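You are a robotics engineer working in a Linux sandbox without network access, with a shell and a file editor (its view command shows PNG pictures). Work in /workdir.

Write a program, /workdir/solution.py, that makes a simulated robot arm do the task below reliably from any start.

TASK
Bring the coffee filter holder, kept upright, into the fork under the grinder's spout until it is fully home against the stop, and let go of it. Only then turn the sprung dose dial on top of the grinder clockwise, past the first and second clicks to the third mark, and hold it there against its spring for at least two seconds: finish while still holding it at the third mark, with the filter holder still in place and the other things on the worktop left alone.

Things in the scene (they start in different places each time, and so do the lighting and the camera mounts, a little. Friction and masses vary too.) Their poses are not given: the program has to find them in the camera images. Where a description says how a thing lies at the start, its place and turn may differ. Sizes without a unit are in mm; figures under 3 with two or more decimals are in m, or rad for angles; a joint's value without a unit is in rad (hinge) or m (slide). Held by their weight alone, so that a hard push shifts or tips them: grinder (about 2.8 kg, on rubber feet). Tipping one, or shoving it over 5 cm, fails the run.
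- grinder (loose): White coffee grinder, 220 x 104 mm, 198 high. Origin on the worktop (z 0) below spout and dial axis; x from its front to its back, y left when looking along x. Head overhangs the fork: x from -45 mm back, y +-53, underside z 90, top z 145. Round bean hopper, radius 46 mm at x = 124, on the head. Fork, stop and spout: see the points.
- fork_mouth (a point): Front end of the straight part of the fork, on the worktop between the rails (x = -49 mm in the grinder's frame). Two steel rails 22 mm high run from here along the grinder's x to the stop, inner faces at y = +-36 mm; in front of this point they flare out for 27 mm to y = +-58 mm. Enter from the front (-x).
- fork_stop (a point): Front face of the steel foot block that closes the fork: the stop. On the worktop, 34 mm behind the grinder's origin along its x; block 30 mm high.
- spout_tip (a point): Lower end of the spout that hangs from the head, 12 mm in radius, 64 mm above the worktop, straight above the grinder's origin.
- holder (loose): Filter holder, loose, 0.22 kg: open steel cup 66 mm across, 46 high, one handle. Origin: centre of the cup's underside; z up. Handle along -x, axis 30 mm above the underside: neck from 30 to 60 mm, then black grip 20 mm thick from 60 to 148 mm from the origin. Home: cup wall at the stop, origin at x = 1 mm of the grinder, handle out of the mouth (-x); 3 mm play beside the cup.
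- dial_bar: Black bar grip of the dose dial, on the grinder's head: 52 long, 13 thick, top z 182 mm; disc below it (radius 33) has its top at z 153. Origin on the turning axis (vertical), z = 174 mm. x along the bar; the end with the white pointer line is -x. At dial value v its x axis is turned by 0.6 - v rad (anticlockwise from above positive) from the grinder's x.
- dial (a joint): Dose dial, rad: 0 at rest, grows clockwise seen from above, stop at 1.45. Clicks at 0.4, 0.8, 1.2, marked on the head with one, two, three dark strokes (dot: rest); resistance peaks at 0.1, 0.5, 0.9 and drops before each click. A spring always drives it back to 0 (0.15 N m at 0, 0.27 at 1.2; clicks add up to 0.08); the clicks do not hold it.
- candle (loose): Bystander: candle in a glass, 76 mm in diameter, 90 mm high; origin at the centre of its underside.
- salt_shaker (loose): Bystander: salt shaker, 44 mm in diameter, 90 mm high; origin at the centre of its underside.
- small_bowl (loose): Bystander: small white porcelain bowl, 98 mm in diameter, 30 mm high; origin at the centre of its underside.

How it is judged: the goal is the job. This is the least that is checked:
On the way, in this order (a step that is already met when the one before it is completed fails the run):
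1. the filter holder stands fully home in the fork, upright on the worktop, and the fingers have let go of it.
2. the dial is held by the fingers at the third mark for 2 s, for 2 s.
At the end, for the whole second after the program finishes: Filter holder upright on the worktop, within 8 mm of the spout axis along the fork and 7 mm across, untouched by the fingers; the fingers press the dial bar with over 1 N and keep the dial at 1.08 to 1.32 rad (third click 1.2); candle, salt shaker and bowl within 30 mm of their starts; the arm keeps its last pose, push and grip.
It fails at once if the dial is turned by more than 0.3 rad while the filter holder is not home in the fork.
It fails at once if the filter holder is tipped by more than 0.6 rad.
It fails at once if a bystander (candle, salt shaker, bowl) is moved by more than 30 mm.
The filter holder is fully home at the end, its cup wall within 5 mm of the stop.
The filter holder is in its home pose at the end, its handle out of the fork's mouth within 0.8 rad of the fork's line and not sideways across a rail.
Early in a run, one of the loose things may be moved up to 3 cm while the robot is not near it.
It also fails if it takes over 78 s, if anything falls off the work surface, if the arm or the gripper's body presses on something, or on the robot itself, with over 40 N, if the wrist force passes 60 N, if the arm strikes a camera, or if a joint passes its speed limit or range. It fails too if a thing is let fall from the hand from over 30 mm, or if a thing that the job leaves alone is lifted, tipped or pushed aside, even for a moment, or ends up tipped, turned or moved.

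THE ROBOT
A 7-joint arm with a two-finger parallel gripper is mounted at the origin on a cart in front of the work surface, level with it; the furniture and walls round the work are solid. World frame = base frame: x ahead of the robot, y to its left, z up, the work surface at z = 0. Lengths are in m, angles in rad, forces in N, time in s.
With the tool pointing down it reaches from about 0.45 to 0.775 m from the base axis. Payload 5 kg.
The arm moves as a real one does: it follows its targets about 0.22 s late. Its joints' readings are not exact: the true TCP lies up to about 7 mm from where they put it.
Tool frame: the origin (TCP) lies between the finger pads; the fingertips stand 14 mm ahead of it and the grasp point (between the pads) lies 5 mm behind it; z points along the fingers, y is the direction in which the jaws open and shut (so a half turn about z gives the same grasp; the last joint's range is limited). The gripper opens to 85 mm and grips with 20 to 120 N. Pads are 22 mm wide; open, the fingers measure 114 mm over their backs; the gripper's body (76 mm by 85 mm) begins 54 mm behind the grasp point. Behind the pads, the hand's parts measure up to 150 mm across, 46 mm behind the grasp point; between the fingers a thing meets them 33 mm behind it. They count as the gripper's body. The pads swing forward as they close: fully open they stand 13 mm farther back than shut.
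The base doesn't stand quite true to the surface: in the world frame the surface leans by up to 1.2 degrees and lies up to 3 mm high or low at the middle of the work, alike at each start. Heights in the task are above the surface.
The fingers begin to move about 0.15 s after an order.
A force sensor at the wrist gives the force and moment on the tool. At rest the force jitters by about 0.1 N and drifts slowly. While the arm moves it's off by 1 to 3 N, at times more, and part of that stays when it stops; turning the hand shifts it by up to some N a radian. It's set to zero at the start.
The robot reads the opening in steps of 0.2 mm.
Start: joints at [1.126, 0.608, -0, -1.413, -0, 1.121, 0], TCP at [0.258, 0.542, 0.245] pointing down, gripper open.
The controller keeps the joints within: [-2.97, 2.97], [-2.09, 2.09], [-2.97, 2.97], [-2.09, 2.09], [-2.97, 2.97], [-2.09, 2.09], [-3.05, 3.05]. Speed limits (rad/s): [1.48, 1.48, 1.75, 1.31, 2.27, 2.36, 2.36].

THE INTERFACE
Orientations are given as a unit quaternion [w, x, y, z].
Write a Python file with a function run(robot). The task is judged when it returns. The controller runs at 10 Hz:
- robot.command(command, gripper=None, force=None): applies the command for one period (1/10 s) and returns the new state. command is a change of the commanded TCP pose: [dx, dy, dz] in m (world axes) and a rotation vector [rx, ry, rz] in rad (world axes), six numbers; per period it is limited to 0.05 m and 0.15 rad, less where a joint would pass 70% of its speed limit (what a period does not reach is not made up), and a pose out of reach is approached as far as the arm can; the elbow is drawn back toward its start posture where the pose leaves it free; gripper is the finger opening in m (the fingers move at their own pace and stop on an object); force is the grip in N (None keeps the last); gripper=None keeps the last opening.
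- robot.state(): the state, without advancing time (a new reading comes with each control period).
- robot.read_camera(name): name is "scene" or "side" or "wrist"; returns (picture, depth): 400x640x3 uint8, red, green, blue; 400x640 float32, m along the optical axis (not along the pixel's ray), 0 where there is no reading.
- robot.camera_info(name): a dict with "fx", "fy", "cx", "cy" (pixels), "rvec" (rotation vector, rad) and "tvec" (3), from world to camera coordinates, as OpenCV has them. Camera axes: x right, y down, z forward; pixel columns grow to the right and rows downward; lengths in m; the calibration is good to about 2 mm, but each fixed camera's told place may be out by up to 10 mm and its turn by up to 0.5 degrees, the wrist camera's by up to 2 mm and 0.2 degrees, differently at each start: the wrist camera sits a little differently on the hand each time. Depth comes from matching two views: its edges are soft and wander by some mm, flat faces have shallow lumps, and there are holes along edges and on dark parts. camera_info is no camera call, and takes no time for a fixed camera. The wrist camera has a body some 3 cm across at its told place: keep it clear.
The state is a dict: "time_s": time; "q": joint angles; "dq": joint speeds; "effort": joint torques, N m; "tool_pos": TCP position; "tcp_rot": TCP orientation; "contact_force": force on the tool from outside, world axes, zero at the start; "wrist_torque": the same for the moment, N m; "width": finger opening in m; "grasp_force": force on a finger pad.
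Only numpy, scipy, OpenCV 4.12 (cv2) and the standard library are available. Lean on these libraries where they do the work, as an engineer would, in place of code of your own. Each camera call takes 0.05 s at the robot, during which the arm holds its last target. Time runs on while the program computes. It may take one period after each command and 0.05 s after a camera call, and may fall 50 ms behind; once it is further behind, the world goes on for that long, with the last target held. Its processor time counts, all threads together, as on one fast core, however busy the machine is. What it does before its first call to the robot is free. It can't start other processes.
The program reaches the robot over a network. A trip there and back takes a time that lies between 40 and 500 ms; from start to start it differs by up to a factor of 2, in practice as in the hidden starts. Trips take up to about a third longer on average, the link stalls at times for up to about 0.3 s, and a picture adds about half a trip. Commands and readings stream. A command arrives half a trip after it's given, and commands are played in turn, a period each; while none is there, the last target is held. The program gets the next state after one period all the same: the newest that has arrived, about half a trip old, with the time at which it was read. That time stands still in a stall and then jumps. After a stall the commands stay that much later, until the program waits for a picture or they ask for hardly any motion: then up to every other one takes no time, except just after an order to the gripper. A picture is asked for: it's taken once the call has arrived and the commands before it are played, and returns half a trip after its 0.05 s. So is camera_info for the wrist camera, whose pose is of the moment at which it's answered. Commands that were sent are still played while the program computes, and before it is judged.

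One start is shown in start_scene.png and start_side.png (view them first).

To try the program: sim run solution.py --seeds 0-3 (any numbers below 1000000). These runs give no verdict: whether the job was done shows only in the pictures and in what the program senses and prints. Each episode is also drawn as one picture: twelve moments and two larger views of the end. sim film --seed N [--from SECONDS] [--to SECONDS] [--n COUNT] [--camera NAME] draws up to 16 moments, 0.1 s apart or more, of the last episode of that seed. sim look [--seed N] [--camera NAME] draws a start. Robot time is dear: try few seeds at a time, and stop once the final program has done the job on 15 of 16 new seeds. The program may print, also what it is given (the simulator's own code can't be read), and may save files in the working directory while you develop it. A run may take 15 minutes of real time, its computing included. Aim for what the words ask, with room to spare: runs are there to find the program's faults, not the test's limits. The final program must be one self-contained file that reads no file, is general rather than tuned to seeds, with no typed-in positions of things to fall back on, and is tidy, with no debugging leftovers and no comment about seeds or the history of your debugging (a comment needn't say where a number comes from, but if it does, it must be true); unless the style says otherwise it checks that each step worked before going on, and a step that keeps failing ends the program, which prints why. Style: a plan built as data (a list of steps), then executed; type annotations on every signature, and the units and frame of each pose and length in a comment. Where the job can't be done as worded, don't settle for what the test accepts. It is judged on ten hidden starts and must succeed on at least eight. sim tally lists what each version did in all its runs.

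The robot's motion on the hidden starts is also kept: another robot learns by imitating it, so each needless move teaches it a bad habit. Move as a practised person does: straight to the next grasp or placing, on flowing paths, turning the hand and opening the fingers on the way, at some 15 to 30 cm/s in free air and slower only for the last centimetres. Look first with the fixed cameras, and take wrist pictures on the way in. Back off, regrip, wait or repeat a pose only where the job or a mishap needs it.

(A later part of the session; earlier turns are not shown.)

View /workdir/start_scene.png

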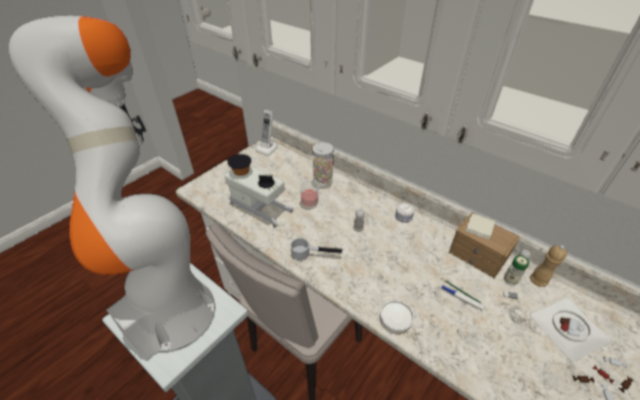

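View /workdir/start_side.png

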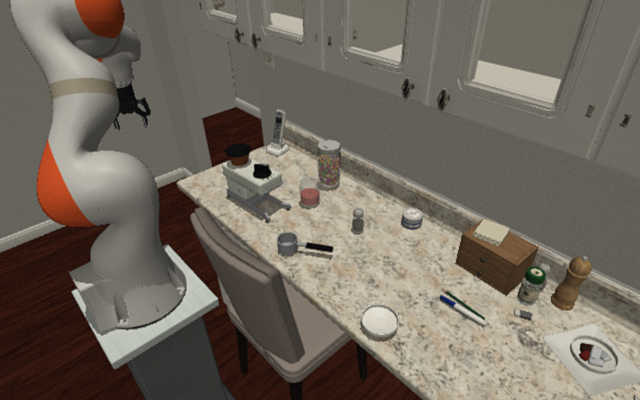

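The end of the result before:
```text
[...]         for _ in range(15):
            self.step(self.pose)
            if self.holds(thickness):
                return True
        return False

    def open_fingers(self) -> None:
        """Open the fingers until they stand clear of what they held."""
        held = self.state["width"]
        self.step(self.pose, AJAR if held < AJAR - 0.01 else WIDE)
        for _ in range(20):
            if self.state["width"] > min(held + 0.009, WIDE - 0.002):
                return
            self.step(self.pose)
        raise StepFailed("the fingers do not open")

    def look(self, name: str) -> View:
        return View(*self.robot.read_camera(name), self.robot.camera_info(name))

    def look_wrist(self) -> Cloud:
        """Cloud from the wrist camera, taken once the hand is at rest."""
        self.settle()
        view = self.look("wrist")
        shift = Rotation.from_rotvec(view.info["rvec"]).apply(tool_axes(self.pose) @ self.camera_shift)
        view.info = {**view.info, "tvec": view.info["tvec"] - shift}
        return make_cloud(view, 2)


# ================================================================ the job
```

```bash
cd /workdir && time sim run solution.py --seeds 200-203
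```

```bash
cd /workdir && cat solution.py | head -480
```

```bash
cd /workdir && cat solution.py | tail -n +481
```

```text
seed 200: ran (24.93 s, 0.74 s of it while the program computed)
  peaks (forces smoothed over 0.04 s; joint_speed as a share of its limit): {'wrist_N': 14.25, 'joint_speed': 0.46}
  printed:
    The filter holder is home and the dial is held at the third mark.
seed 201: ran (25.07 s, 0.78 s of it while the program computed)
  peaks (forces smoothed over 0.04 s; joint_speed as a share of its limit): {'wrist_N': 11.54, 'joint_speed': 0.53}
  printed:
    The filter holder is home and the dial is held at the third mark.
seed 202: ran (24.56 s, 0.78 s of it while the program computed)
  peaks (forces smoothed over 0.04 s; joint_speed as a share of its limit): {'wrist_N': 17.2, 'joint_speed': 0.54}
  printed:
    The filter holder is home and the dial is held at the third mark.
seed 203: ran (26.82 s, 0.78 s of it while the program computed)
  peaks (forces smoothed over 0.04 s; joint_speed as a share of its limit): {'wrist_N': 12.95, 'joint_speed': 0.51}
  printed:
    The filter holder is home and the dial is held at the third mark.
seed 200 drawn, picture: /workdir/pics/film_69_200.png
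seed 201 drawn, picture: /workdir/pics/film_69_201.png
seed 202 drawn, picture: /workdir/pics/film_69_202.png
seed 203 drawn, picture: /workdir/pics/film_69_203.png
4 run

real	0m38.812s
user	0m0.019s
sys	0m0.011s
```

```text
"""Seat the filter holder in the grinder's fork, then hold the dose dial at its third mark.

Units are m, rad, N and s throughout. Two kinds of pose are used:
  frame      4x4 matrix from a thing's own frame (as the task describes it) to the world frame;
  hand pose  [x, y, z, yaw, pitch, roll] of the TCP in the world frame. Zero angles point the tool
             straight down; yaw is not wrapped, so it also says which way joint 7 is wound.
"""
from __future__ import annotations

from collections import Counter, deque
from dataclasses import dataclass, field
from functools import partial
from itertools import product
from typing import Any, Callable, Sequence

import cv2
import numpy as np
from scipy import ndimage
from scipy.interpolate import BPoly
from scipy.optimize import least_squares
from scipy.spatial.transform import Rotation

Array = np.ndarray

# ---------------------------------------------------------------- robot
PERIOD = 0.1                                    # s
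SHOULDER = np.array([0.0, 0.0, 0.36])           # m, world frame
UPPER_ARM, FOREARM, WRIST_TO_TCP = 0.42, 0.40, 0.285    # m
JOINT_RANGE = np.array([2.05, 2.0, 2.8])        # rad that plans may use of joints 4, 6 and 7
DIAL_TWIST = 2.92                               # rad that the slow turn of the dial may use of joint 7
JOINT_SPEED = np.array([0.75, 1.3, 1.4])        # rad/s that plans may use of joints 4, 6 and 7
DOWN = np.diag([1.0, -1.0, -1.0])               # tool axes in the world frame at zero angles
FINGER_BALLS = np.array([                       # [x, y from the pad's face, z, radius] in m, tool frame
    [-0.006, 0.004, 0.006, 0.007], [0.006, 0.004, 0.006, 0.007], [0, 0.008, -0.008, 0.012], [0, 0.016, -0.028, 0.018]])
BODY_BALLS = np.array(                          # [x, y, z, radius] in m, tool frame
    [[0, y, -0.052, 0.021] for y in (-0.055, 0.055)]                    # knuckles
    + [[0, 0, z, 0.041] for z in (-0.075, -0.105, -0.135)]              # gripper
    + [[0, 0, -0.18, 0.055], [0, 0, -WRIST_TO_TCP, 0.085]]              # flange, wrist
    + [[0.068, -0.013, -0.129, 0.022]])                                 # wrist camera
FOREARM_BALLS = np.array([[0.0, 0.085], [0.07, 0.07], [0.14, 0.07]])    # m: back from the wrist, radius
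PAD_WIDTH = 0.022                               # m, along the tool's x
FAST, CARRY, NEAR = 0.28, 0.22, 0.09            # m/s of the TCP
CREEP = np.array([0.004, 0.0055])               # m/s toward the stop and toward the worktop
TURN_RATE, DIAL_RATE = 1.3, 0.8                 # rad/s of the hand in free air and on the dial
AJAR, WIDE = 0.044, 0.085                       # m, finger openings: for the handle or bar, for the cup
HANDLE_GRIP, CUP_GRIP, DIAL_GRIP = 100.0, 25.0, 50.0    # N
TOUCH, BUMP = 3.0, 12.0                         # N: felt as contact; stops a move
GIVE = 1.2e-5                                   # m per period that the hand yields per N above TOUCH

# ---------------------------------------------------------------- things
GRINDER_PARTS = np.array([
    # upright prisms, grinder frame: x, y, yaw, half length, half width, rounding, bottom z, top z
    [0.065, 0, 0, 0.104, 0.047, 0.006, 0.090, 0.146],       # head
    [0, 0, 0, 0, 0, 0.033, 0.145, 0.154],                   # dial disc
    [0, 0, 0.6, 0.026, 0.0065, 0, 0.150, 0.183],            # dial bar at rest
    [0.124, 0, 0, 0, 0, 0.046, 0.170, 0.199],               # hopper
    [0.105, 0, 0, 0.071, 0.052, 0, 0, 0.090],               # foot block and column
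    [0, 0, 0, 0, 0, 0.012, 0.064, 0.090],                   # spout
    [-0.008, 0.040, 0, 0.042, 0.004, 0, 0, 0.022],          # rails
    [-0.008, -0.040, 0, 0.042, 0.004, 0, 0, 0.022],
    [-0.061, 0.050, -0.68, 0.018, 0.004, 0, 0, 0.022],      # flares
    [-0.061, -0.050, 0.68, 0.018, 0.004, 0, 0, 0.022]])
HOLDER_BALLS = np.array(                        # [x, y, z, radius] in m, holder frame
    [[0.014 * x, 0.014 * y, 0.023, 0.023] for x, y in ((1, 0), (0, 1), (-1, 0), (0, -1))]
    + [[x, 0, 0.030, 0.012] for x in (-0.06, -0.085, -0.11, -0.138)])
HANDLE_Z, HANDLE_END = 0.030, 0.148             # m, holder frame: height of its axis, its length from the origin
HANDLE_THICK, CUP_THICK = 0.020, 0.066          # m
HOME_X, GATE_X = 0.001, -0.115                  # m, grinder frame: cup at the stop, before the flares
WAY_IN = [(-0.07, 0.007, 1.5 * NEAR), (-0.015, 0.005, NEAR),        # cup's x, z (m, grinder frame), m/s
          (HOME_X - 0.004, 0.004, NEAR / 2)]
HEAD_Z, BAR_Z, BAR_THICK = 0.145, 0.174, 0.013  # m, grinder frame
BAR_REST, THIRD_MARK = 0.6, 1.2                 # rad: bar from the grinder's x, dial value
SPRING_TORQUE = (0.03, 0.70)                    # N m accepted at the third mark: the reading drifts in the turn
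HOLD_TIME = 3.0                                 # s, counted from when the dial is confirmed at the mark

# ---------------------------------------------------------------- maps
FIXED_CAMERAS = ("scene", "side")
SPACE = np.array([[0.15, -0.75, -0.04], [0.95, 0.65, 0.32]])    # m, world frame: mapped box
PAST_FINGERS = 0.165                            # m along the optical axis: nearer pixels show the hand
CELL, VOXEL = 0.005, 0.01                       # m
KNOBS = 0.03                                    # m, how far the knobs stand out from the cabinet doors
TURN_ON_THE_WAY, TURN_ON_THE_SPOT = 0.3, 1.0    # cost per rad of turning the hand, when choosing a grasp
ROOM, LEAST_ROOM = 0.030, 0.010                 # m, clearance wanted and least accepted


class StepFailed(Exception):
    """A step did not have the effect it should."""


def require(condition: bool, why: str) -> None:
    if not condition:
        raise StepFailed(why)


# ================================================================ geometry
def frame(x: float = 0.0, y: float = 0.0, z: float = 0.0, yaw: float = 0.0) -> Array:
    """Shift (m) and turn about z (rad), as a 4x4 matrix."""
    c, s = np.cos(yaw), np.sin(yaw)
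    return np.array([[c, -s, 0, x], [s, c, 0, y], [0, 0, 1, z], [0, 0, 0, 1]])


def heading(pose: Array) -> float:
    """Angle (rad) of a frame's x axis about its parent's z."""
    return float(np.arctan2(pose[1, 0], pose[0, 0]))


def local(pose: Array, points: Array) -> Array:
    """World points (m) expressed in the given frame."""
    return (points - pose[:3, 3]) @ pose[:3, :3]


def tool_axes(hand: Array) -> Array:
    """Rotation matrices, tool to world, of hand poses."""
    turns = Rotation.from_euler("ZYX", hand[..., 3:].reshape(-1, 3))
    return (turns.as_matrix() @ DOWN).reshape(*hand.shape[:-1], 3, 3)


def hand_pose(tool: Array) -> Array:
    """Hand poses of tool frames, wound the way that joint 7 can take."""
    angles = Rotation.from_matrix(tool[..., :3, :3] @ DOWN).as_euler("ZYX")
    wrist = tool[..., :3, 3] - WRIST_TO_TCP * tool[..., :3, 2]
    bearing = np.arctan2(wrist[..., 1], wrist[..., 0])
    angles[..., 0] += 2 * np.pi * np.round((bearing - angles[..., 0]) / (2 * np.pi))
    return np.concatenate([tool[..., :3, 3], angles], axis=-1)


def backed_off(hand: Array, distance: float) -> Array:
    """Hand poses moved back along the fingers by a distance (m)."""
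    return np.concatenate([hand[..., :3] - distance * tool_axes(hand)[..., 2], hand[..., 3:]], axis=-1)


def forearm(hand: Array) -> tuple[Array, Array, Array]:
    """Wrist centre (m), forearm direction (world frame) and elbow bend (rad) at hand poses, elbow up."""
    wrist = backed_off(hand, WRIST_TO_TCP)[..., :3]
    x, y, z = np.moveaxis(wrist - SHOULDER, -1, 0)
    out = np.hypot(x, y)
    bend = np.arccos(np.clip((out ** 2 + z ** 2 - UPPER_ARM ** 2 - FOREARM ** 2) / (2 * UPPER_ARM * FOREARM), -1, 1))
    slope = np.arctan2(out, z) + bend - np.arctan2(FOREARM * np.sin(bend), UPPER_ARM + FOREARM * np.cos(bend))
    return wrist, np.stack([np.sin(slope) * x / out, np.sin(slope) * y / out, np.cos(slope)], -1), bend


def tight_joints(hand: Array) -> Array:
    """Joints 4, 6 and 7 (rad) at hand poses: the ones whose limits matter here."""
    wrist, direction, bend = forearm(hand)
    seen = np.einsum("...i,...ij->...j", direction, tool_axes(hand))
    twist = np.arctan2(-seen[..., 1], seen[..., 0])
    twist += 2 * np.pi * np.round((np.arctan2(wrist[..., 1], wrist[..., 0]) - hand[..., 3] - twist) / (2 * np.pi))
    return np.stack([-bend, np.arccos(np.clip(seen[..., 2], -1, 1)), twist], -1)


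def joint_slack(hand: Array) -> Array:
    """Angle (rad) left to the nearest planning limit of a joint; negative beyond it."""
    return (JOINT_RANGE - np.abs(tight_joints(hand))).min(axis=-1)


def hand_balls(opening: float) -> Array:
    """Balls ([x, y, z, radius] in m, tool frame) that cover the hand at a finger opening (m)."""
    finger = FINGER_BALLS + [0, opening / 2, 0, 0]
    return np.vstack([finger, finger * [1, -1, 1, 1], BODY_BALLS])


def corner_distance(a: Array, b: Array) -> Array:
    """Signed distance (m) from the region where both signed distances a and b are negative."""
    return np.sqrt(np.maximum(a, 0) ** 2 + np.maximum(b, 0) ** 2) + np.minimum(np.maximum(a, b), 0)


def grinder_distance(points: Array) -> Array:
    """Signed distance (m) of points in the grinder frame from the grinder."""
    x0, y0, yaw, length, width, rounding, bottom, top = GRINDER_PARTS.T.astype(np.float32)[..., None]
    x, y, z = points.reshape(-1, 3).T.astype(np.float32)
    x, y, c, s = x - x0, y - y0, np.cos(yaw), np.sin(yaw)
    outline = corner_distance(np.abs(c * x + s * y) - length, np.abs(c * y - s * x) - width) - rounding
    return corner_distance(outline, np.maximum(bottom - z, z - top)).min(axis=0).reshape(points.shape[:-1])


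def holder_distance(points: Array) -> Array:
    """Signed distance (m) of points in the holder frame from the cup's wall, the neck and the grip."""
    x, y, z = points.T
    off_axis = np.hypot(y, z - HANDLE_Z)
    return np.min([corner_distance(np.abs(np.hypot(x, y) - 0.032) - 0.001, z - 0.046),
                   corner_distance(off_axis - 0.006, np.abs(x + 0.046) - 0.014),
                   corner_distance(off_axis - HANDLE_THICK / 2, np.abs(x + 0.104) - 0.044)], axis=0)


def solve(residuals: Callable[[Array], Array], start: Array, **options: Any) -> Array:
    """Least squares for a function that maps a batch of parameter rows to a batch of residual rows."""
    nudge = 2e-4

    def jacobian(x: Array) -> Array:
        rows = residuals(np.vstack([x, x + nudge * np.eye(len(x))]))
        return (rows[1:] - rows[0]).T / nudge

    return least_squares(lambda x: residuals(x[None])[0], start, jacobian, **options).x


# ================================================================ seeing
@dataclass
class Cloud:
    """What one or more cameras see, measured from the worktop."""
    worktop: Array      # frame: z = 0 is the worktop, x and y are near those of the world frame
    points: Array       # m, worktop frame
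    shade: Array        # brightness of each point; the worktop's is 1

    def seen_from(self, pose: Array) -> Array:
        """The points (m) in a given frame."""
        return local(np.linalg.inv(self.worktop) @ pose, self.points)

    def only(self, chosen: Array | slice) -> Cloud:
        """The chosen points alone."""
        return Cloud(self.worktop, self.points[chosen], self.shade[chosen])


@dataclass
class View:
    """One camera's pictures and its calibration."""
    picture: Array
    depth: Array        # m along the optical axis
    info: dict[str, Any]

    def unproject(self, rows: Array, cols: Array) -> Array:
        """World points (m) of pixels."""
        info = self.info
        rays = np.column_stack([(cols - info["cx"]) / info["fx"], (rows - info["cy"]) / info["fy"], np.ones(len(rows))])
        return (rays * self.depth[rows, cols, None] - info["tvec"]) @ Rotation.from_rotvec(info["rvec"]).as_matrix()

    def sample(self, image: Array, points: Array) -> Array:
        """Values of an image of this view where a 2-D array of world points (m) appears."""
        info = self.info
        x, y, z = np.moveaxis(points @ Rotation.from_rotvec(info["rvec"]).as_matrix().T + info["tvec"], -1, 0)
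        cols, rows = info["fx"] * x / z + info["cx"], info["fy"] * y / z + info["cy"]
        return cv2.remap(image, cols.astype(np.float32), rows.astype(np.float32), cv2.INTER_LINEAR)

    def detail(self) -> Array:
        """Fine contrast of the picture, which shadows change little."""
        log = np.log(cv2.cvtColor(self.picture, cv2.COLOR_RGB2GRAY).astype(np.float32) + 30)
        return cv2.GaussianBlur(log, (0, 0), 0.8) - cv2.GaussianBlur(log, (0, 0), 2.0)


def make_cloud(view: View, stride: int = 1) -> Cloud:
    """Cloud of every stride-th pixel, with the worktop's plane fitted."""
    rows, cols = stride * np.array(np.nonzero(view.depth[::stride, ::stride] > PAST_FINGERS))
    points = view.unproject(rows, cols)
    inside = np.all(points > SPACE[0], axis=1) & np.all(points[:, :2] < SPACE[1, :2], axis=1)
    points, grey = points[inside], cv2.cvtColor(view.picture, cv2.COLOR_RGB2GRAY)[rows[inside], cols[inside]]
    basis = np.column_stack([points[::5, :2], np.ones(len(points[::5]))])
    height = points[::5, 2]
    for band in (0.03, 0.015, 0.008, 0.005):
        flat = np.abs(height) < band
        require(flat.sum() > 200, "the worktop is not in view")
        plane = np.linalg.lstsq(basis[flat], points[::5, 2][flat], rcond=None)[0]
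        height = points[::5, 2] - basis @ plane
    worktop = frame(z=plane[2])
    worktop[:3, :3] = Rotation.from_rotvec([plane[1], -plane[0], 0]).as_matrix()
    return Cloud(worktop, local(worktop, points), grey / np.median(grey[::5][flat]))


def merged(clouds: list[Cloud]) -> Cloud:
    """Clouds laid on the nominal worktop, which removes their height errors."""
    return Cloud(frame(), np.vstack([c.points for c in clouds]), np.concatenate([c.shade for c in clouds]))


def share(mask: Array) -> Array:
    """Equal weights over a mask that sum to one."""
    return (mask / mask.sum()).astype(np.float32)


def grinder_layers(x: Array, y: Array) -> list[Array]:
    """Top-view weights, at x, y (m, grinder frame), for tall, very tall and dark tall points."""
    outline = np.maximum(np.abs(x - 0.065) - 0.110, np.abs(y) - 0.053)
    head, around = outline < 0, (outline > 0.015) & (outline < 0.04)
    hopper, dial = np.hypot(x - 0.124, y) < 0.046, np.hypot(x, y) < 0.033
    return [share(head) - share(around), share(hopper) - share(head & (x < 0.06)),
            (share(hopper) + share(dial)) / 2 - share(head & ~hopper & ~dial)]


def holder_layers(x: Array, y: Array) -> list[Array]:
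    """Top-view weights, at x, y (m, holder frame), for low and dark low points."""
    radius, along_grip = np.hypot(x, y), np.abs(x + 0.104) < 0.044
    wall, grip = np.abs(radius - 0.032) < 0.006, along_grip & (np.abs(y) < 0.01)
    around = ((np.abs(radius - 0.054) < 0.006) & (np.abs(y) > 0.02)
              | along_grip & (np.abs(np.abs(y) - 0.03) < 0.008))
    return [(share(wall) + share(grip)) / 2 - share(around), share(grip) / 2]


@dataclass(frozen=True)
class Shape:
    """How to recognise a thing."""
    name: str
    middle: float                                   # m, x of its middle in its own frame
    radius: float                                   # m, extent of its layers about the middle
    bands: tuple[tuple[float, float, float], ...]   # per layer: lowest z, highest z (m), brightest shade
    layers: Callable[[Array, Array], list[Array]]
    least_match: float
    distance: Callable[[Array], Array]
    lowest: float                                   # m, points below this height are not fitted


GRINDER = Shape("grinder", 0.065, 0.16, ((0.125, 0.215, np.inf), (0.18, 0.215, np.inf), (0.14, 0.215, 0.45)),
                grinder_layers, 0.6, grinder_distance, 0.10)
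HOLDER = Shape("filter holder", -0.055, 0.12, ((0.025, 0.06, np.inf), (0.025, 0.06, 0.45)),
               holder_layers, 0.5, holder_distance, 0.024)


def find(shape: Shape, cloud: Cloud, near: Array | None = None) -> Array:
    """Frame of a thing by matching its top view, anywhere or about an earlier frame, then fitting."""
    if near is None:
        centre, span = SPACE.mean(axis=0)[:2], (SPACE[1] - SPACE[0])[:2] / 2 - shape.radius / 2
        yaws = np.linspace(-np.pi, np.pi, 36, endpoint=False)
    else:
        centre, span = (near @ frame(shape.middle))[:2, 3], np.full(2, 0.06)
        yaws = heading(near) + np.linspace(-0.5, 0.5, 11)
    half = int(shape.radius / CELL)
    corner = centre - span - half * CELL
    size = (2 * span / CELL).astype(int) + 2 * half + 1
    cells = np.round((cloud.points[:, :2] - corner) / CELL).astype(int)
    mapped, z = np.all((cells >= 0) & (cells < size), axis=1), cloud.points[:, 2]
    maps = np.zeros((len(shape.bands), *size), np.float32)
    for layer, (low, high, shade) in zip(maps, shape.bands):
        layer[tuple(cells[mapped & (z > low) & (z < high) & (cloud.shade < shade)].T)] = 1
    u, v = np.mgrid[-half:half + 1, -half:half + 1] * CELL
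    matches = []
    for yaw in yaws:
        c, s = np.cos(yaw), np.sin(yaw)
        weights = shape.layers(c * u + s * v + shape.middle, c * v - s * u)
        _, match, _, (col, row) = cv2.minMaxLoc(
            sum(cv2.matchTemplate(m, w, cv2.TM_CCORR) for m, w in zip(maps, weights)))
        matches.append((match, row, col, yaw))
    match, row, col, yaw = max(matches)
    require(match > shape.least_match, f"the {shape.name} is not to be seen (match {match:.2f})")
    x, y = centre - span + CELL * np.array([row, col])
    return fit(shape, cloud, cloud.worktop @ frame(x, y, 0, yaw) @ frame(-shape.middle))


def fit(shape: Shape, cloud: Cloud, guess: Array) -> Array:
    """Frame of a thing standing on the worktop whose surface best fits the points near a guess."""
    x, y, _ = local(cloud.worktop, guess[:3, 3])
    place = np.array([x, y, heading(guess)])
    points = cloud.points[cloud.points[:, 2] > shape.lowest]
    points = points[np.linalg.norm(points[:, :2] - place[:2], axis=1) < abs(shape.middle) + shape.radius]
    points = points[::len(points) // 4000 + 1]

    def distances(places: Array, points: Array) -> Array:
        return np.array([shape.distance(local(frame(x, y, 0, yaw), points)) for x, y, yaw in places], float)

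    for band in (0.015, 0.007):
        close = points[np.abs(distances(place[None], points)[0]) < band]
        require(len(close) > 60, f"too little of the {shape.name} is in view")
        place = solve(lambda places: distances(places, close), place,
                      loss="soft_l1", f_scale=0.001, x_scale=[1, 1, 15], ftol=1e-4, max_nfev=12)
    return cloud.worktop @ frame(place[0], place[1], 0, place[2])


def grinder_shift(before: View, after: View, grinder: Array) -> Array:
    """How far (m, world frame) the grinder slid between two views of a fixed camera; zero unless plainly seen."""
    cloud = make_cloud(before)
    points = cloud.only(cloud.points[:, 2] > 0.012).seen_from(frame())
    points = points[np.linalg.norm(points - grinder[:3, 3], axis=1) < 0.3]
    points = points[grinder_distance(local(grinder, points)) < 0.02]
    pattern, ranges = (before.sample(image, points[None]) for image in (before.detail(), before.depth))
    detail = after.detail()
    nearest = cv2.erode(np.where(after.depth > 0, after.depth, np.float32(9)), np.ones((7, 7)))
    shift = np.zeros(3)
    for pitch, count in ((0.004, 9), (0.001, 3)):
        steps = pitch * np.arange(-count, count + 1)
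        shifts = shift + np.array(list(product(steps, steps, [0.0])))
        moved = points + shifts[:, None]
        visible = after.sample(nearest, moved) > ranges - 0.10      # the arm is not in front
        old, new = pattern * visible, after.sample(detail, moved) * visible
        match = (old * new).sum(1) / np.sqrt((old * old).sum(1) * (new * new).sum(1) + 1e-9)
        match[visible.sum(1) < 200] = 0
        shift = shifts[match.argmax()]
    return shift if match.max() > 0.6 and np.linalg.norm(shift) > 0.003 else np.zeros(3)


def sticking_out(cloud: Cloud, holder: Array) -> float:
    """How much farther (m) the handle is seen to reach than it would with the holder at the given frame."""
    x, y, z = cloud.seen_from(holder).T
    counts, edges = np.histogram(x[(np.abs(y) < 0.012) & (np.abs(z - 0.037) < 0.007)], np.arange(-0.19, -0.06, 0.002))
    handle = edges[:-1][counts >= 4]
    require(len(handle) >= 8, "the handle is not to be seen in the fork's mouth")
    return max(-HANDLE_END - handle[0], 0.0)


def clutter_map(cloud: Cloud, grinder: Array, holder: Array, top: float) -> Array:
    """Distance (m) from each voxel of SPACE to what stands below a height (m), bar the grinder and holder."""
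    points = cloud.points[(cloud.points[:, 2] > 0.018) & (cloud.points[:, 2] < top)]
    points = points[(grinder_distance(local(grinder, points)) > 0.03)
                    & (holder_distance(local(holder, points)) > 0.03)]
    count, _ = np.histogramdd(points, [np.arange(low, high + VOXEL / 2, VOXEL) for low, high in SPACE.T])
    solid = (count > 0) & (ndimage.uniform_filter(count, 3) * 27 > 20)      # drops stray edge pixels
    solid = np.maximum.accumulate(solid[..., ::-1], axis=2)[..., ::-1]      # fills down to the worktop
    return ndimage.distance_transform_edt(~solid, sampling=VOXEL)


def cabinet_edge(cloud: Cloud) -> Array:
    """x and z (m, world frame) of the lower front edge of the wall cabinets, their knobs included."""
    x, _, z = cloud.points.T
    overhead = (z > SPACE[1, 2]) & (x > 0.4) & (x < 0.8)
    if overhead.sum() < 1000:
        return np.full(2, 10.0)
    return np.array([np.median(x[overhead]) - KNOBS, np.percentile(z[overhead], 3)])


# ================================================================ planning
@dataclass
class Scene:
    """What is known of the worktop."""
    grinder: Array      # frame
    holder: Array       # frame, where it last stood
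    clutter: Array      # see clutter_map
    cabinet: Array      # see cabinet_edge

    def room(self, hand: Array, balls: Array) -> Array:
        """Clearance (m) at hand poses of the forearm and of balls (tool frame) from all but the holder."""
        centres = hand[..., None, :3] + balls[:, :3] @ np.swapaxes(tool_axes(hand), -1, -2)
        voxels = np.moveaxis((centres - SPACE[0]) / VOXEL - 0.5, -1, 0)
        clutter = ndimage.map_coordinates(self.clutter, voxels, order=1, mode="nearest")
        below = np.minimum(clutter, grinder_distance(local(self.grinder, centres))) - balls[:, 3]
        wrist, direction, _ = forearm(hand)
        gaps = self.cabinet - (wrist[..., None, :] - FOREARM_BALLS[:, :1] * direction[..., None, :])[..., ::2]
        above = corner_distance(gaps[..., 0], gaps[..., 1]) - FOREARM_BALLS[:, 1]
        return np.minimum(below.min(axis=-1), above.min(axis=-1))


@dataclass(frozen=True)
class Part:
    """A part of the holder that can be gripped, and the ways to do it."""
    name: str
    thickness: float            # m
    opening: float              # m, of the fingers on the way to it
    grip: float                 # N
    end_x: float                # m, grinder frame: how far in the cup can be brought with this grip
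    reaches: Sequence[float]    # m from the cup's axis along the handle
    turns: Sequence[float]      # degrees about the vertical; at 0 the wrist camera is on the cup's side
    leans: Sequence[float]      # degrees that the hand leans back from the cup
    rolls: Sequence[float]      # degrees that it leans sideways


HANDLE = Part("handle", HANDLE_THICK, AJAR, HANDLE_GRIP, HOME_X, reaches=(0.094, 0.105, 0.116, 0.127),
              turns=(0, 180), leans=(-8, 0, 8, 16, 24), rolls=(-12, -6, 0, 6, 12))
CUP = Part("cup", CUP_THICK, WIDE, CUP_GRIP, GATE_X, reaches=(0.0,),
           turns=(0, 180, 40, -40, 140, -140), leans=(-24, -16, -8, 0, 8, 16, 24), rolls=(0,))


@dataclass(frozen=True)
class Grasp:
    """A way to hold the holder."""
    part: Part
    tool: Array         # tool frame in the holder frame
    swing: float        # rad, how far the handle is kept off the fork's line to stay within reach


def on_bar(grinder: Array, value: float, flip: float) -> Array:
    """Hand pose that grips the bar at a dial value (rad); flip (0 or pi) is the hand's way round."""
    tool = grinder @ frame(0, 0, BAR_Z, BAR_REST - value + flip)
    tool[:3, :3] = tool[:3, :3] @ DOWN
    return hand_pose(tool)


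def bar_flips(grinder: Array) -> list[float]:
    """The ways round (rad) in which the hand can turn the dial all the way."""
    return [flip for flip in (0.0, np.pi)
            if -JOINT_RANGE[2] < tight_joints(on_bar(grinder, 0.0, flip))[2] < DIAL_TWIST - THIRD_MARK]


def choose_grasp(scene: Scene, hand: Array, part: Part, turn_cost: float) -> Grasp | None:
    """Handiest grasp of a part, coming from a hand pose, that is clear and in reach all the way."""
    options = np.array(list(product(part.reaches, part.turns, part.leans, part.rolls)))
    reach, (turn, lean, roll) = options[:, 0], np.radians(options[:, 1:]).T
    swings = np.linspace(-0.24, 0.24, 5)        # rad
    tools = np.tile(np.eye(4), (len(options), 1, 1))
    angles = np.column_stack([turn, roll, -lean * np.sign(np.cos(turn))])
    tools[:, :3, :3] = Rotation.from_euler("ZXY", angles).as_matrix() @ DOWN
    tools[:, 0, 3], tools[:, 2, 3] = -reach, HANDLE_Z
    pick = hand_pose(scene.holder @ tools)
    way_in = np.array([[hand_pose(scene.grinder @ frame(x, yaw=swing) @ tools) for swing in swings]
                       for x in np.linspace(GATE_X, part.end_x, 3)])
    balls = hand_balls(part.opening)
    slack = np.minimum(joint_slack(pick), joint_slack(way_in).min(axis=0))
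    room = np.minimum(scene.room(np.array([pick, backed_off(pick, 0.04)]), balls).min(axis=0),
```

```text
                      scene.room(way_in, balls).min(axis=0))
    yaw = way_in[-1, ..., 3]
    to_bar = np.min([np.abs(on_bar(scene.grinder, 0.0, flip)[3] - yaw) for flip in bar_flips(scene.grinder)], axis=0)
    cost = (10 * reach + 1.5 * np.abs(lean) + 2.5 * np.abs(roll) + np.abs(np.sin(turn)) + 2.5 * np.abs(swings[:, None])
            + turn_cost * np.abs(pick[:, 3] - hand[3]) + TURN_ON_THE_WAY * (np.abs(yaw - pick[:, 3]) + to_bar)
            + 60 * np.maximum(0.025 - room, 0) + 8 * np.maximum(0.05 - slack, 0))
    cost[(room < LEAST_ROOM) | (slack < 0)] = np.inf
    swing, tool = np.unravel_index(cost.argmin(), cost.shape)
    return Grasp(part, tools[tool], swings[swing]) if np.isfinite(cost.min()) else None


def ducked(scene: Scene, hand: Array, pivot: Array) -> Array:
    """A hand pose, tilted about a world point as far as it takes to clear the cabinets and stay in reach."""
    tilts = np.radians(np.arange(-30, 31, 2))
    turns = Rotation.from_euler("y", tilts[:, None]).as_matrix()
    tools = np.tile(np.eye(4), (len(tilts), 1, 1))
    tools[:, :3, :3], tools[:, :3, 3] = turns @ tool_axes(hand), pivot + turns @ (hand[:3] - pivot)
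    poses = hand_pose(tools)
    lack = np.maximum(0.015 - scene.room(poses, BODY_BALLS), 0) + np.maximum(0.02 - joint_slack(poses), 0)
    return poses[np.argmin(np.abs(tilts) + 30 * lack)]


def viewpoint(scene: Scene, target: Array, like: Array, distance: float) -> Array:
    """Hand pose, turned much as the pose like, whose camera sees a world point a distance (m) past the TCP."""
    hand = np.r_[target, like[3:]]
    twist = tight_joints(hand)[2]
    hand[3] += twist - np.clip(twist, -2.5, 2.5)
    hand[:3] -= tool_axes(hand) @ [0.025, -0.005, distance]     # m, tool frame: in clear view beside the fingers
    return ducked(scene, hand, target)


def route(scene: Scene, start: Array, goal: Array, balls: Array, leave: Array | None, enter: Array | None) -> Array:
    """Hand poses along a short, smooth and clear curve; leave and enter are world directions at its ends."""
    handle = min(0.05, np.linalg.norm(goal[:3] - start[:3]) / 4)
    head = [start] + ([] if leave is None else [start + np.r_[handle * leave, 0, 0, 0]])
    tail = ([] if enter is None else [goal - np.r_[handle * enter, 0, 0, 0]]) + [goal]
    straight = np.array(head + list(np.linspace(head[-1], tail[0], 5)[1:-1]) + tail)
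    scale = np.array([1, 1, 1, 0.08])               # m per m, and m per rad of yaw

    def controls(bends: Array) -> Array:
        points = np.tile(straight, (len(bends), 1, 1))
        points[:, len(head):-len(tail), :4] += bends.reshape(-1, 3, 4) / scale
        return points

    def curve(bends: Array, count: int) -> Array:
        return BPoly(np.eye(len(straight))[:, None], [0, 1])(np.linspace(0, 1, count)) @ controls(bends)

    along = np.linspace(0, 1, 18)
    ends = scene.room(np.array([start, goal]), balls)
    gain = 0.3 * np.linalg.norm((goal - start)[:4] * scale)
    wanted = np.minimum(ROOM, np.minimum(ends[0] + gain * along, ends[1] + gain * (1 - along)))

    def residuals(bends: Array) -> Array:
        poses = curve(bends, len(along))
        stretch = np.diff(controls(bends)[..., :4] * scale, axis=1).reshape(len(bends), -1)
        return np.hstack([stretch, 5 * np.maximum(wanted - scene.room(poses, balls), 0),
                          4 * np.maximum(0.02 - joint_slack(poses), 0)])

    for arch in (0.0, 0.15):
        bends = solve(residuals, np.tile([0, 0, arch, 0], 3) + 0.01, x_scale=5.0, ftol=0.005, max_nfev=15)
        poses = curve(bends[None], 60)[0]
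        slack = joint_slack(poses)
        if (scene.room(poses, balls).min() > min(LEAST_ROOM, ends.min() - 0.003)
                and slack.min() > min(0, slack[0], slack[-1]) - 0.02):
            return poses
    raise StepFailed("there is no clear way for the hand")


def timed(start: Array, legs: list[tuple[Array, float]], turn_rate: float = TURN_RATE) -> Array:
    """One hand pose per period through legs of (hand poses, speed in m/s), with eased ends and corners."""
    poses = np.vstack([start] + [leg for leg, _ in legs])
    speeds = np.concatenate([np.full(len(np.atleast_2d(leg)), speed) for leg, speed in legs])
    steps = np.diff(poses, axis=0)
    spans = np.max([np.linalg.norm(steps[:, :3], axis=1) / speeds,
                    np.linalg.norm(steps[:, 3:], axis=1) / turn_rate,
                    (np.abs(np.diff(tight_joints(poses), axis=0)) / JOINT_SPEED).max(axis=1)], axis=0)
    times = np.r_[0, np.cumsum(spans + 1e-6)]
    ticks = np.linspace(0, times[-1], int(np.ceil(times[-1] / PERIOD)) + 1)
    samples = np.column_stack([np.interp(ticks, times, column) for column in poses.T])
    return ndimage.convolve1d(np.pad(samples, ((0, 2), (0, 0)), "edge"), np.array([1, 3, 4, 3, 1]) / 12,
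                              axis=0, mode="nearest")


# ================================================================ moving
class Arm:
    """The robot, with the hand pose last commanded."""

    def __init__(self, robot: Any) -> None:
        self.robot = robot
        self.state = robot.state()
        self.pose = hand_pose(self.tool())
        self.readings = deque([self.state["contact_force"]], maxlen=5)      # N, world frame
        self.zero = np.zeros(3)                 # N, world frame: the reading without contact
        self.camera_shift = np.zeros(3)         # m, tool frame: true less told place of the wrist camera

    def tool(self) -> Array:
        """Frame of the tool, as measured."""
        tool = frame(*self.state["tool_pos"])
        tool[:3, :3] = Rotation.from_quat(np.roll(self.state["tcp_rot"], -1)).as_matrix()
        return tool

    def force(self) -> Array:
        """Force on the tool (N, world frame) since the last tare."""
        return self.state["contact_force"] - self.zero

    def tare(self) -> None:
        self.zero = np.median(self.readings, axis=0)

    def holds(self, thickness: float) -> bool:
        """Whether the fingers squeeze something of this thickness (m); the pads sink in a little."""
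        return -0.006 < self.state["width"] - thickness < 0.003 and self.state["grasp_force"] > 10

    def step(self, pose: Array, opening: float | None = None, grip: float | None = None) -> None:
        """Command a hand pose, and perhaps a finger opening (m) and grip (N), for one period."""
        turn = Rotation.from_matrix(tool_axes(pose) @ tool_axes(self.pose).T).as_rotvec()
        self.state = self.robot.command(np.r_[pose[:3] - self.pose[:3], turn], gripper=opening, force=grip)
        self.pose = pose.copy()
        self.readings.append(self.state["contact_force"])

    def follow(self, poses: Array, opening: float | None = None, opening_at: int = 0) -> None:
        """Play hand poses, setting the finger opening (m) at one of them; stop at a bump.

        The force reading drifts as the hand turns, so a bump is a sudden change of it. The first
        periods do not count: the hand may still be leaving a contact.
        """
        for index, pose in enumerate(poses):
            self.step(pose, opening if index == opening_at else None)
            if index > 8 and np.linalg.norm(self.readings[-1] - self.readings[0]) > BUMP:
                for rest in timed(self.pose, [(hand_pose(self.tool()), FAST)]):
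                    self.step(rest)
                raise StepFailed("the hand bumped into something")

    def comply(self, poses: Array) -> None:
        """Play hand poses with something held that cannot shift, yielding to any force from it."""
        offset = np.zeros(6)
        for pose in poses:
            force = self.force()
            offset[:3] += GIVE * force * max(1 - TOUCH / (np.linalg.norm(force) + 1e-9), 0)
            self.step(pose + offset)

    def settle(self) -> None:
        """Wait for the TCP to reach its target; if it stays off, make where it is the target."""
        for _ in range(15):
            self.state = self.robot.state()
            if np.linalg.norm(self.state["tool_pos"] - self.pose[:3]) < 0.0015:
                return
            self.step(self.pose)
        self.pose = hand_pose(self.tool())

    def await_grip(self, thickness: float) -> bool:
        """Wait for closing fingers to hold something of this thickness (m); False if they do not."""
        for _ in range(15):
            self.step(self.pose)
            if self.holds(thickness):
                return True
        return False

    def open_fingers(self) -> None:
        """Open the fingers until they stand clear of what they held."""
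        held = self.state["width"]
        self.step(self.pose, AJAR if held < AJAR - 0.01 else WIDE)
        for _ in range(20):
            if self.state["width"] > min(held + 0.009, WIDE - 0.002):
                return
            self.step(self.pose)
        raise StepFailed("the fingers do not open")

    def look(self, name: str) -> View:
        return View(*self.robot.read_camera(name), self.robot.camera_info(name))

    def look_wrist(self) -> Cloud:
        """Cloud from the wrist camera, taken once the hand is at rest."""
        self.settle()
        view = self.look("wrist")
        shift = Rotation.from_rotvec(view.info["rvec"]).apply(tool_axes(self.pose) @ self.camera_shift)
        view.info = {**view.info, "tvec": view.info["tvec"] - shift}
        return make_cloud(view, 2)


# ================================================================ the job
@dataclass
class Job:
    """What the steps hand on to each other."""
    arm: Arm
    scene: Scene = field(init=False)
    grasp: Grasp = field(init=False)
    sighted: tuple[Array, View] = field(init=False)     # the grinder's frame, and the side view at that time
    astride: bool = False                       # the open fingers stand round the handle or the bar
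    flip: float = 0.0                           # rad, the hand's way round on the bar
    idle_torque: float = 0.0                    # N m about the world's z, read before the dial is gripped

    def cup(self) -> Array:
        """Where the held cup is (m, grinder frame), by the measured tool frame."""
        return local(self.scene.grinder, (self.arm.tool() @ np.linalg.inv(self.grasp.tool))[:3, 3])

    def in_fork(self, x: float, z: float = 0.0) -> Array:
        """Hand pose that has the held cup on the fork's line at x, z (m, grinder frame)."""
        return hand_pose(self.scene.grinder @ frame(x, 0, z, self.grasp.swing) @ self.grasp.tool)

    def on_holder(self) -> Array:
        """Hand pose that grips the holder where it stands."""
        return hand_pose(self.scene.holder @ self.grasp.tool)

    def lined_up(self) -> bool:
        """Whether the held holder is on the fork's line, no farther out than the gate."""
        x, y, _ = self.cup()
        return x > GATE_X - 0.005 and abs(y) < 0.01 and abs(self.in_fork(x)[3] - self.arm.pose[3]) < 0.2


def plan_grasp(job: Job, turn_cost: float) -> None:
    """Choose a grasp of the handle or, if none serves all the way, one of the cup."""
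    scene, hand = job.scene, job.arm.pose
    grasp = choose_grasp(scene, hand, HANDLE, turn_cost) or choose_grasp(scene, hand, CUP, turn_cost)
    require(grasp is not None, "there is no room to grip the filter holder")
    job.grasp = grasp


def track_grinder(job: Job, side: View) -> None:
    """Follow the grinder in the side camera, in case it was moved after the wrist camera measured it."""
    grinder, before = job.sighted
    shift = grinder_shift(before, side, grinder)
    if shift.any():
        job.scene.grinder = frame(*shift) @ grinder


def travel(job: Job, goal: Array, descent: float = 0.0, opening: float | None = None) -> None:
    """Move the empty hand to a pose, the last descent (m) slowly along the fingers, setting their opening (m)."""
    arm, scene = job.arm, job.scene
    start, end, legs, leave, enter = arm.pose, goal, [], None, None
    if job.astride:
        start, leave = backed_off(start, 0.03), -tool_axes(start)[:, 2]
        start = ducked(scene, start, start[:3])
        legs.append((start, 2 * NEAR))
    if descent:
        end, enter = backed_off(goal, descent), tool_axes(goal)[:, 2]
        end = ducked(scene, end, end[:3])
    balls = hand_balls(opening or max(arm.state["width"], AJAR))
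    legs += [(route(scene, start, end, balls, leave, enter), FAST), (goal, NEAR)]
    poses = timed(arm.pose, legs)
    clear_at = len(poses) // 2 if job.astride else 0
    job.astride = False
    arm.follow(poses, opening, clear_at)


def let_go(job: Job) -> None:
    job.arm.open_fingers()
    job.astride = True


def confirm_grip(job: Job, thickness: float, what: str) -> None:
    """Wait for the closing fingers to hold a part of this thickness (m); let go again if they miss it."""
    if not job.arm.await_grip(thickness):
        width = job.arm.state["width"]
        let_go(job)
        raise StepFailed(f"the fingers closed to {width * 1000:.0f} mm, not on the {what}")


def legs_to_gate(job: Job, enter: Array) -> list[tuple[Array, float]]:
    """Legs that lift the holder and bring it before the fork, arriving along a world direction."""
    up = np.array([0.0, 0.0, 1.0])
    lifted = job.arm.pose + np.r_[0.012 * up, 0, 0, 0]
    load = np.column_stack([local(job.grasp.tool, HOLDER_BALLS[:, :3]), HOLDER_BALLS[:, 3]])
    balls = np.vstack([hand_balls(job.grasp.part.thickness), load])
    return [(lifted, NEAR), (route(job.scene, lifted, job.in_fork(GATE_X, 0.014), balls, up, enter), CARRY)]


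# ---------------------------------------------------------------- steps
def calibrate_camera(job: Job) -> None:
    """Find how the wrist camera sits on the hand from where it sees the faces of the open pads."""
    arm = job.arm
    view = arm.look("wrist")
    x, y, z = local(arm.tool(), view.unproject(*np.nonzero((view.depth > 0) & (view.depth < PAST_FINGERS)))).T
    pads = [(np.abs(side * y - arm.state["width"] / 2) < 0.012) & (np.abs(z + 0.015) < 0.01) & (np.abs(x) < 0.025)
            for side in (-1, 1)]
    inner = [pad & (np.abs(x) < 0.006) for pad in pads]
    require(min(face.sum() for face in inner) > 50, "the wrist camera does not see the pads")
    arm.camera_shift = np.array([PAD_WIDTH / 2 - np.mean([np.percentile(x[pad], 85) for pad in pads]),
                                 -np.mean([np.median(y[face]) for face in inner]), 0.0])


def survey(job: Job) -> None:
    """Find the grinder, the holder and the obstacles with the fixed cameras."""
    cloud = merged([make_cloud(job.arm.look(name)) for name in FIXED_CAMERAS])
    grinder, holder = find(GRINDER, cloud), find(HOLDER, cloud)
    job.scene = Scene(grinder, holder, clutter_map(cloud, grinder, holder, 0.21), cabinet_edge(cloud))
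    plan_grasp(job, TURN_ON_THE_WAY)


def sight_grinder(job: Job) -> None:
    """Measure the grinder from above while passing over it on the way to the holder."""
    arm, scene = job.arm, job.scene
    head, pick = (scene.grinder @ frame(0.01, 0, HEAD_Z))[:3, 3], job.on_holder()       # m, world frame; hand pose
    before, after = np.linalg.norm(head - arm.pose[:3]), np.linalg.norm(pick[:3] - head)
    travel(job, viewpoint(scene, head, arm.pose + (pick - arm.pose) * before / (before + after), 0.115))
    earlier, wrist, side = arm.look("side"), arm.look_wrist(), arm.look("side")
    scene.grinder = find(GRINDER, wrist, scene.grinder)
    if grinder_shift(earlier, side, scene.grinder).any():       # moved just now: the views must agree
        scene.grinder = find(GRINDER, arm.look_wrist(), scene.grinder)
    job.sighted = scene.grinder, side


def sight_holder(job: Job) -> None:
    """Measure the holder from above on the way down to it, note whatever has moved, and settle on the grasp."""
    arm, scene = job.arm, job.scene
    target = (scene.holder @ frame(-0.065 if job.grasp.part is HANDLE else -0.035, 0, HANDLE_Z))[:3, 3]   # m, world
    travel(job, viewpoint(scene, target, job.on_holder(), 0.14))
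    side = arm.look("side")
    track_grinder(job, side)
    wrist = arm.look_wrist()
    scene.holder = find(HOLDER, wrist, scene.holder)
    both = merged([make_cloud(side), wrist.only(slice(None, None, 3))])
    scene.clutter = np.minimum(scene.clutter, clutter_map(both, scene.grinder, scene.holder, 0.10))
    plan_grasp(job, TURN_ON_THE_SPOT)


def grip_holder(job: Job) -> None:
    """Come down on the chosen part of the holder and grip it."""
    arm, part = job.arm, job.grasp.part
    travel(job, job.on_holder(), 0.035, part.opening)
    if part is CUP:         # closing while the hand still sinks would press the cup on the worktop
        arm.settle()
    arm.step(arm.pose, 0.0, part.grip)
    track_grinder(job, arm.look("side"))
    confirm_grip(job, part.thickness, part.name)


def stand_at_gate(job: Job) -> None:
    """If the holder is held by its cup, stand it before the fork, handle out, and let go."""
    arm, scene = job.arm, job.scene
    if job.grasp.part is CUP:
        require(arm.holds(CUP_THICK), "the filter holder is not in the hand")
        arm.follow(timed(arm.pose, legs_to_gate(job, -scene.grinder[:3, 2]) + [(job.in_fork(GATE_X, 0.002), NEAR / 2)]))
        arm.settle()
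        scene.holder = scene.grinder @ frame(GATE_X, yaw=job.grasp.swing)
        let_go(job)


def change_grip(job: Job) -> None:
    """If the holder was held by its cup, take it by the handle."""
    if job.grasp.part is CUP:
        plan_grasp(job, TURN_ON_THE_SPOT)
        require(job.grasp.part is HANDLE, "there is no room to grip the handle")
        grip_holder(job)


def creep_home(job: Job) -> None:
    """Creep along the fork and downward, each way until the cup is felt to touch."""
    arm = job.arm
    ways = np.array([job.scene.grinder[:3, 0], -job.scene.grinder[:3, 2]])      # world directions
    felt = np.array([TOUCH, 0.6 * TOUCH])       # N: against the stop; as the worktop takes the weight
    touched = np.zeros(2, bool)
    arm.tare()
    while not touched.all():
        pushback = -ways @ arm.force()
        friction = np.array([0.5, 0.15]) * np.maximum(pushback[::-1], 0)
        new = ~touched & (pushback > felt + friction)
        touched |= new
        lead = ways @ (arm.pose[:3] - arm.state["tool_pos"])
        advance = np.where(new, 0.0002 - lead, np.where(touched, 0.0, CREEP * PERIOD))
        arm.step(arm.pose + np.r_[advance @ ways, 0, 0, 0])
        x, _, z = job.cup()
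        require(x < HOME_X + 0.018 and z > -0.010, "the cup does not meet the stop and the worktop")
        require(np.linalg.norm(arm.force()) < 35 and np.linalg.norm(lead) < 0.04, "the cup is jammed")
    require(x > HOME_X - 0.014 and z < 0.010, "the cup is held up short of its place")


def seat_holder(job: Job) -> None:
    """Carry the holder into the fork just above the worktop and stand it against the stop."""
    arm = job.arm
    require(arm.holds(HANDLE_THICK), "the filter holder is not in the hand")
    if job.lined_up():
        start = min(job.cup()[0], HOME_X - 0.005)
        legs = [(job.in_fork(start, 0.005), NEAR)]
    else:
        start, legs = GATE_X, legs_to_gate(job, job.scene.grinder[:3, 0])
    legs += [(job.in_fork(x, z), speed) for x, z, speed in WAY_IN if x > start]
    try:
        arm.follow(timed(arm.pose, legs))
        creep_home(job)
    except StepFailed:
        x, y, _ = job.cup()
        if x > GATE_X and abs(y) < 0.02:
            arm.follow(timed(arm.pose, [(job.in_fork(x - 0.005, 0.006), NEAR), (job.in_fork(GATE_X, 0.006), NEAR)]))
        track_grinder(job, arm.look("side"))
        raise


def sight_dial(job: Job) -> None:
    """On the way up to the dial, measure the grinder again, and the handle that sticks out of its fork."""
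    arm, scene = job.arm, job.scene
    job.flip = min(bar_flips(scene.grinder), key=lambda flip: abs(on_bar(scene.grinder, 0.0, flip)[3] - arm.pose[3]))
    like = on_bar(scene.grinder, 0.75 * BAR_REST, job.flip)
    like[4:] = (0.0 if job.flip else -0.2), 0.0     # facing the grinder, the camera must look ahead a little
    front = (scene.grinder @ frame(-0.042, 0, HEAD_Z))[:3, 3]       # m, world frame
    travel(job, viewpoint(scene, front, like, 0.085))
    cloud = arm.look_wrist()
    scene.grinder = find(GRINDER, cloud, scene.grinder)
    home = scene.grinder @ frame(HOME_X, yaw=job.grasp.swing)
    scene.holder = home @ frame(-sticking_out(cloud, home))


def confirm_home(job: Job) -> None:
    """Make sure, before the dial is touched, that the holder was seen to be home."""
    gap = HOME_X - local(job.scene.grinder, job.scene.holder[:3, 3])[0]       # m
    require(gap < 0.005, f"its cup is {gap * 1000:.0f} mm from the stop")


def grip_bar(job: Job) -> None:
    """Come down on the dial's bar, which is at rest, and grip it."""
    arm = job.arm
    travel(job, on_bar(job.scene.grinder, 0.0, job.flip), 0.025)
    arm.step(arm.pose)      # the hand lags, and must be down before the pads meet the bar
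    arm.step(arm.pose, 0.0, DIAL_GRIP)
    arm.tare()
    job.idle_torque = arm.state["wrist_torque"][2]
    confirm_grip(job, BAR_THICK, "dial's bar")


def wind(job: Job, value: float, wait: float) -> None:
    """Turn the gripped bar about its own axis to a dial value (rad) and stay there for a time (s)."""
    arm = job.arm
    goal = np.r_[arm.pose[:3], on_bar(job.scene.grinder, value, job.flip)[3:]]
    arm.comply(np.vstack([timed(arm.pose, [(goal, NEAR)], DIAL_RATE), np.tile(goal, (round(wait / PERIOD), 1))]))


def hold_at_mark(job: Job, wait: float) -> None:
    """Have the dial at the third mark for a time (s); if it is not felt there, ease it back and let go."""
    arm = job.arm
    wind(job, THIRD_MARK, wait)
    value = THIRD_MARK + on_bar(job.scene.grinder, THIRD_MARK, job.flip)[3] - hand_pose(arm.tool())[3]
    torque = arm.state["wrist_torque"][2] - job.idle_torque
    if not (arm.holds(BAR_THICK) and abs(value - THIRD_MARK) < 0.08 and SPRING_TORQUE[0] < torque < SPRING_TORQUE[1]):
        wind(job, 0.0, 0.3)
        let_go(job)
        raise StepFailed(f"the hand was at {value:.2f} rad and felt {torque:.2f} N m")


@dataclass(frozen=True)
class Step:
    """One entry of the plan; its action raises StepFailed if it did not work."""
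    name: str
    action: Callable[[Job], None]
    resume: str             # the step to go on from if this one fails


PLAN = [
    Step("calibrate the wrist camera", calibrate_camera, "calibrate the wrist camera"),
    Step("survey the worktop", survey, "survey the worktop"),
    Step("sight the grinder", sight_grinder, "survey the worktop"),
    Step("sight the holder", sight_holder, "sight the holder"),
    Step("grip the holder", grip_holder, "sight the holder"),
    Step("stand the holder before the fork", stand_at_gate, "stand the holder before the fork"),
    Step("change the grip", change_grip, "sight the holder"),
    Step("seat the holder", seat_holder, "seat the holder"),
    Step("let go of the holder", let_go, "let go of the holder"),
    Step("sight the dial", sight_dial, "sight the dial"),
    Step("confirm that the holder is home", confirm_home, "grip the holder"),
    Step("grip the dial", grip_bar, "sight the dial"),
    Step("turn the dial", partial(hold_at_mark, wait=0.7), "sight the dial"),
    Step("hold the dial", partial(hold_at_mark, wait=HOLD_TIME), "sight the dial"),
]
TRIES = 3


def run(robot: Any) -> None:
    """Work through the plan; a step that fails TRIES times ends the program."""
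    job, names, failures, index = Job(Arm(robot)), [step.name for step in PLAN], Counter(), 0
    while index < len(PLAN):
        step = PLAN[index]
        try:
            step.action(job)
            index += 1
        except StepFailed as why:
            failures[step.name] += 1
            print(f"Could not {step.name}: {why}.")
            if failures[step.name] == TRIES:
                print("Giving up.")
                return
            index = names.index(step.resume)
    print("The filter holder is home and the dial is held at the third mark.")
```

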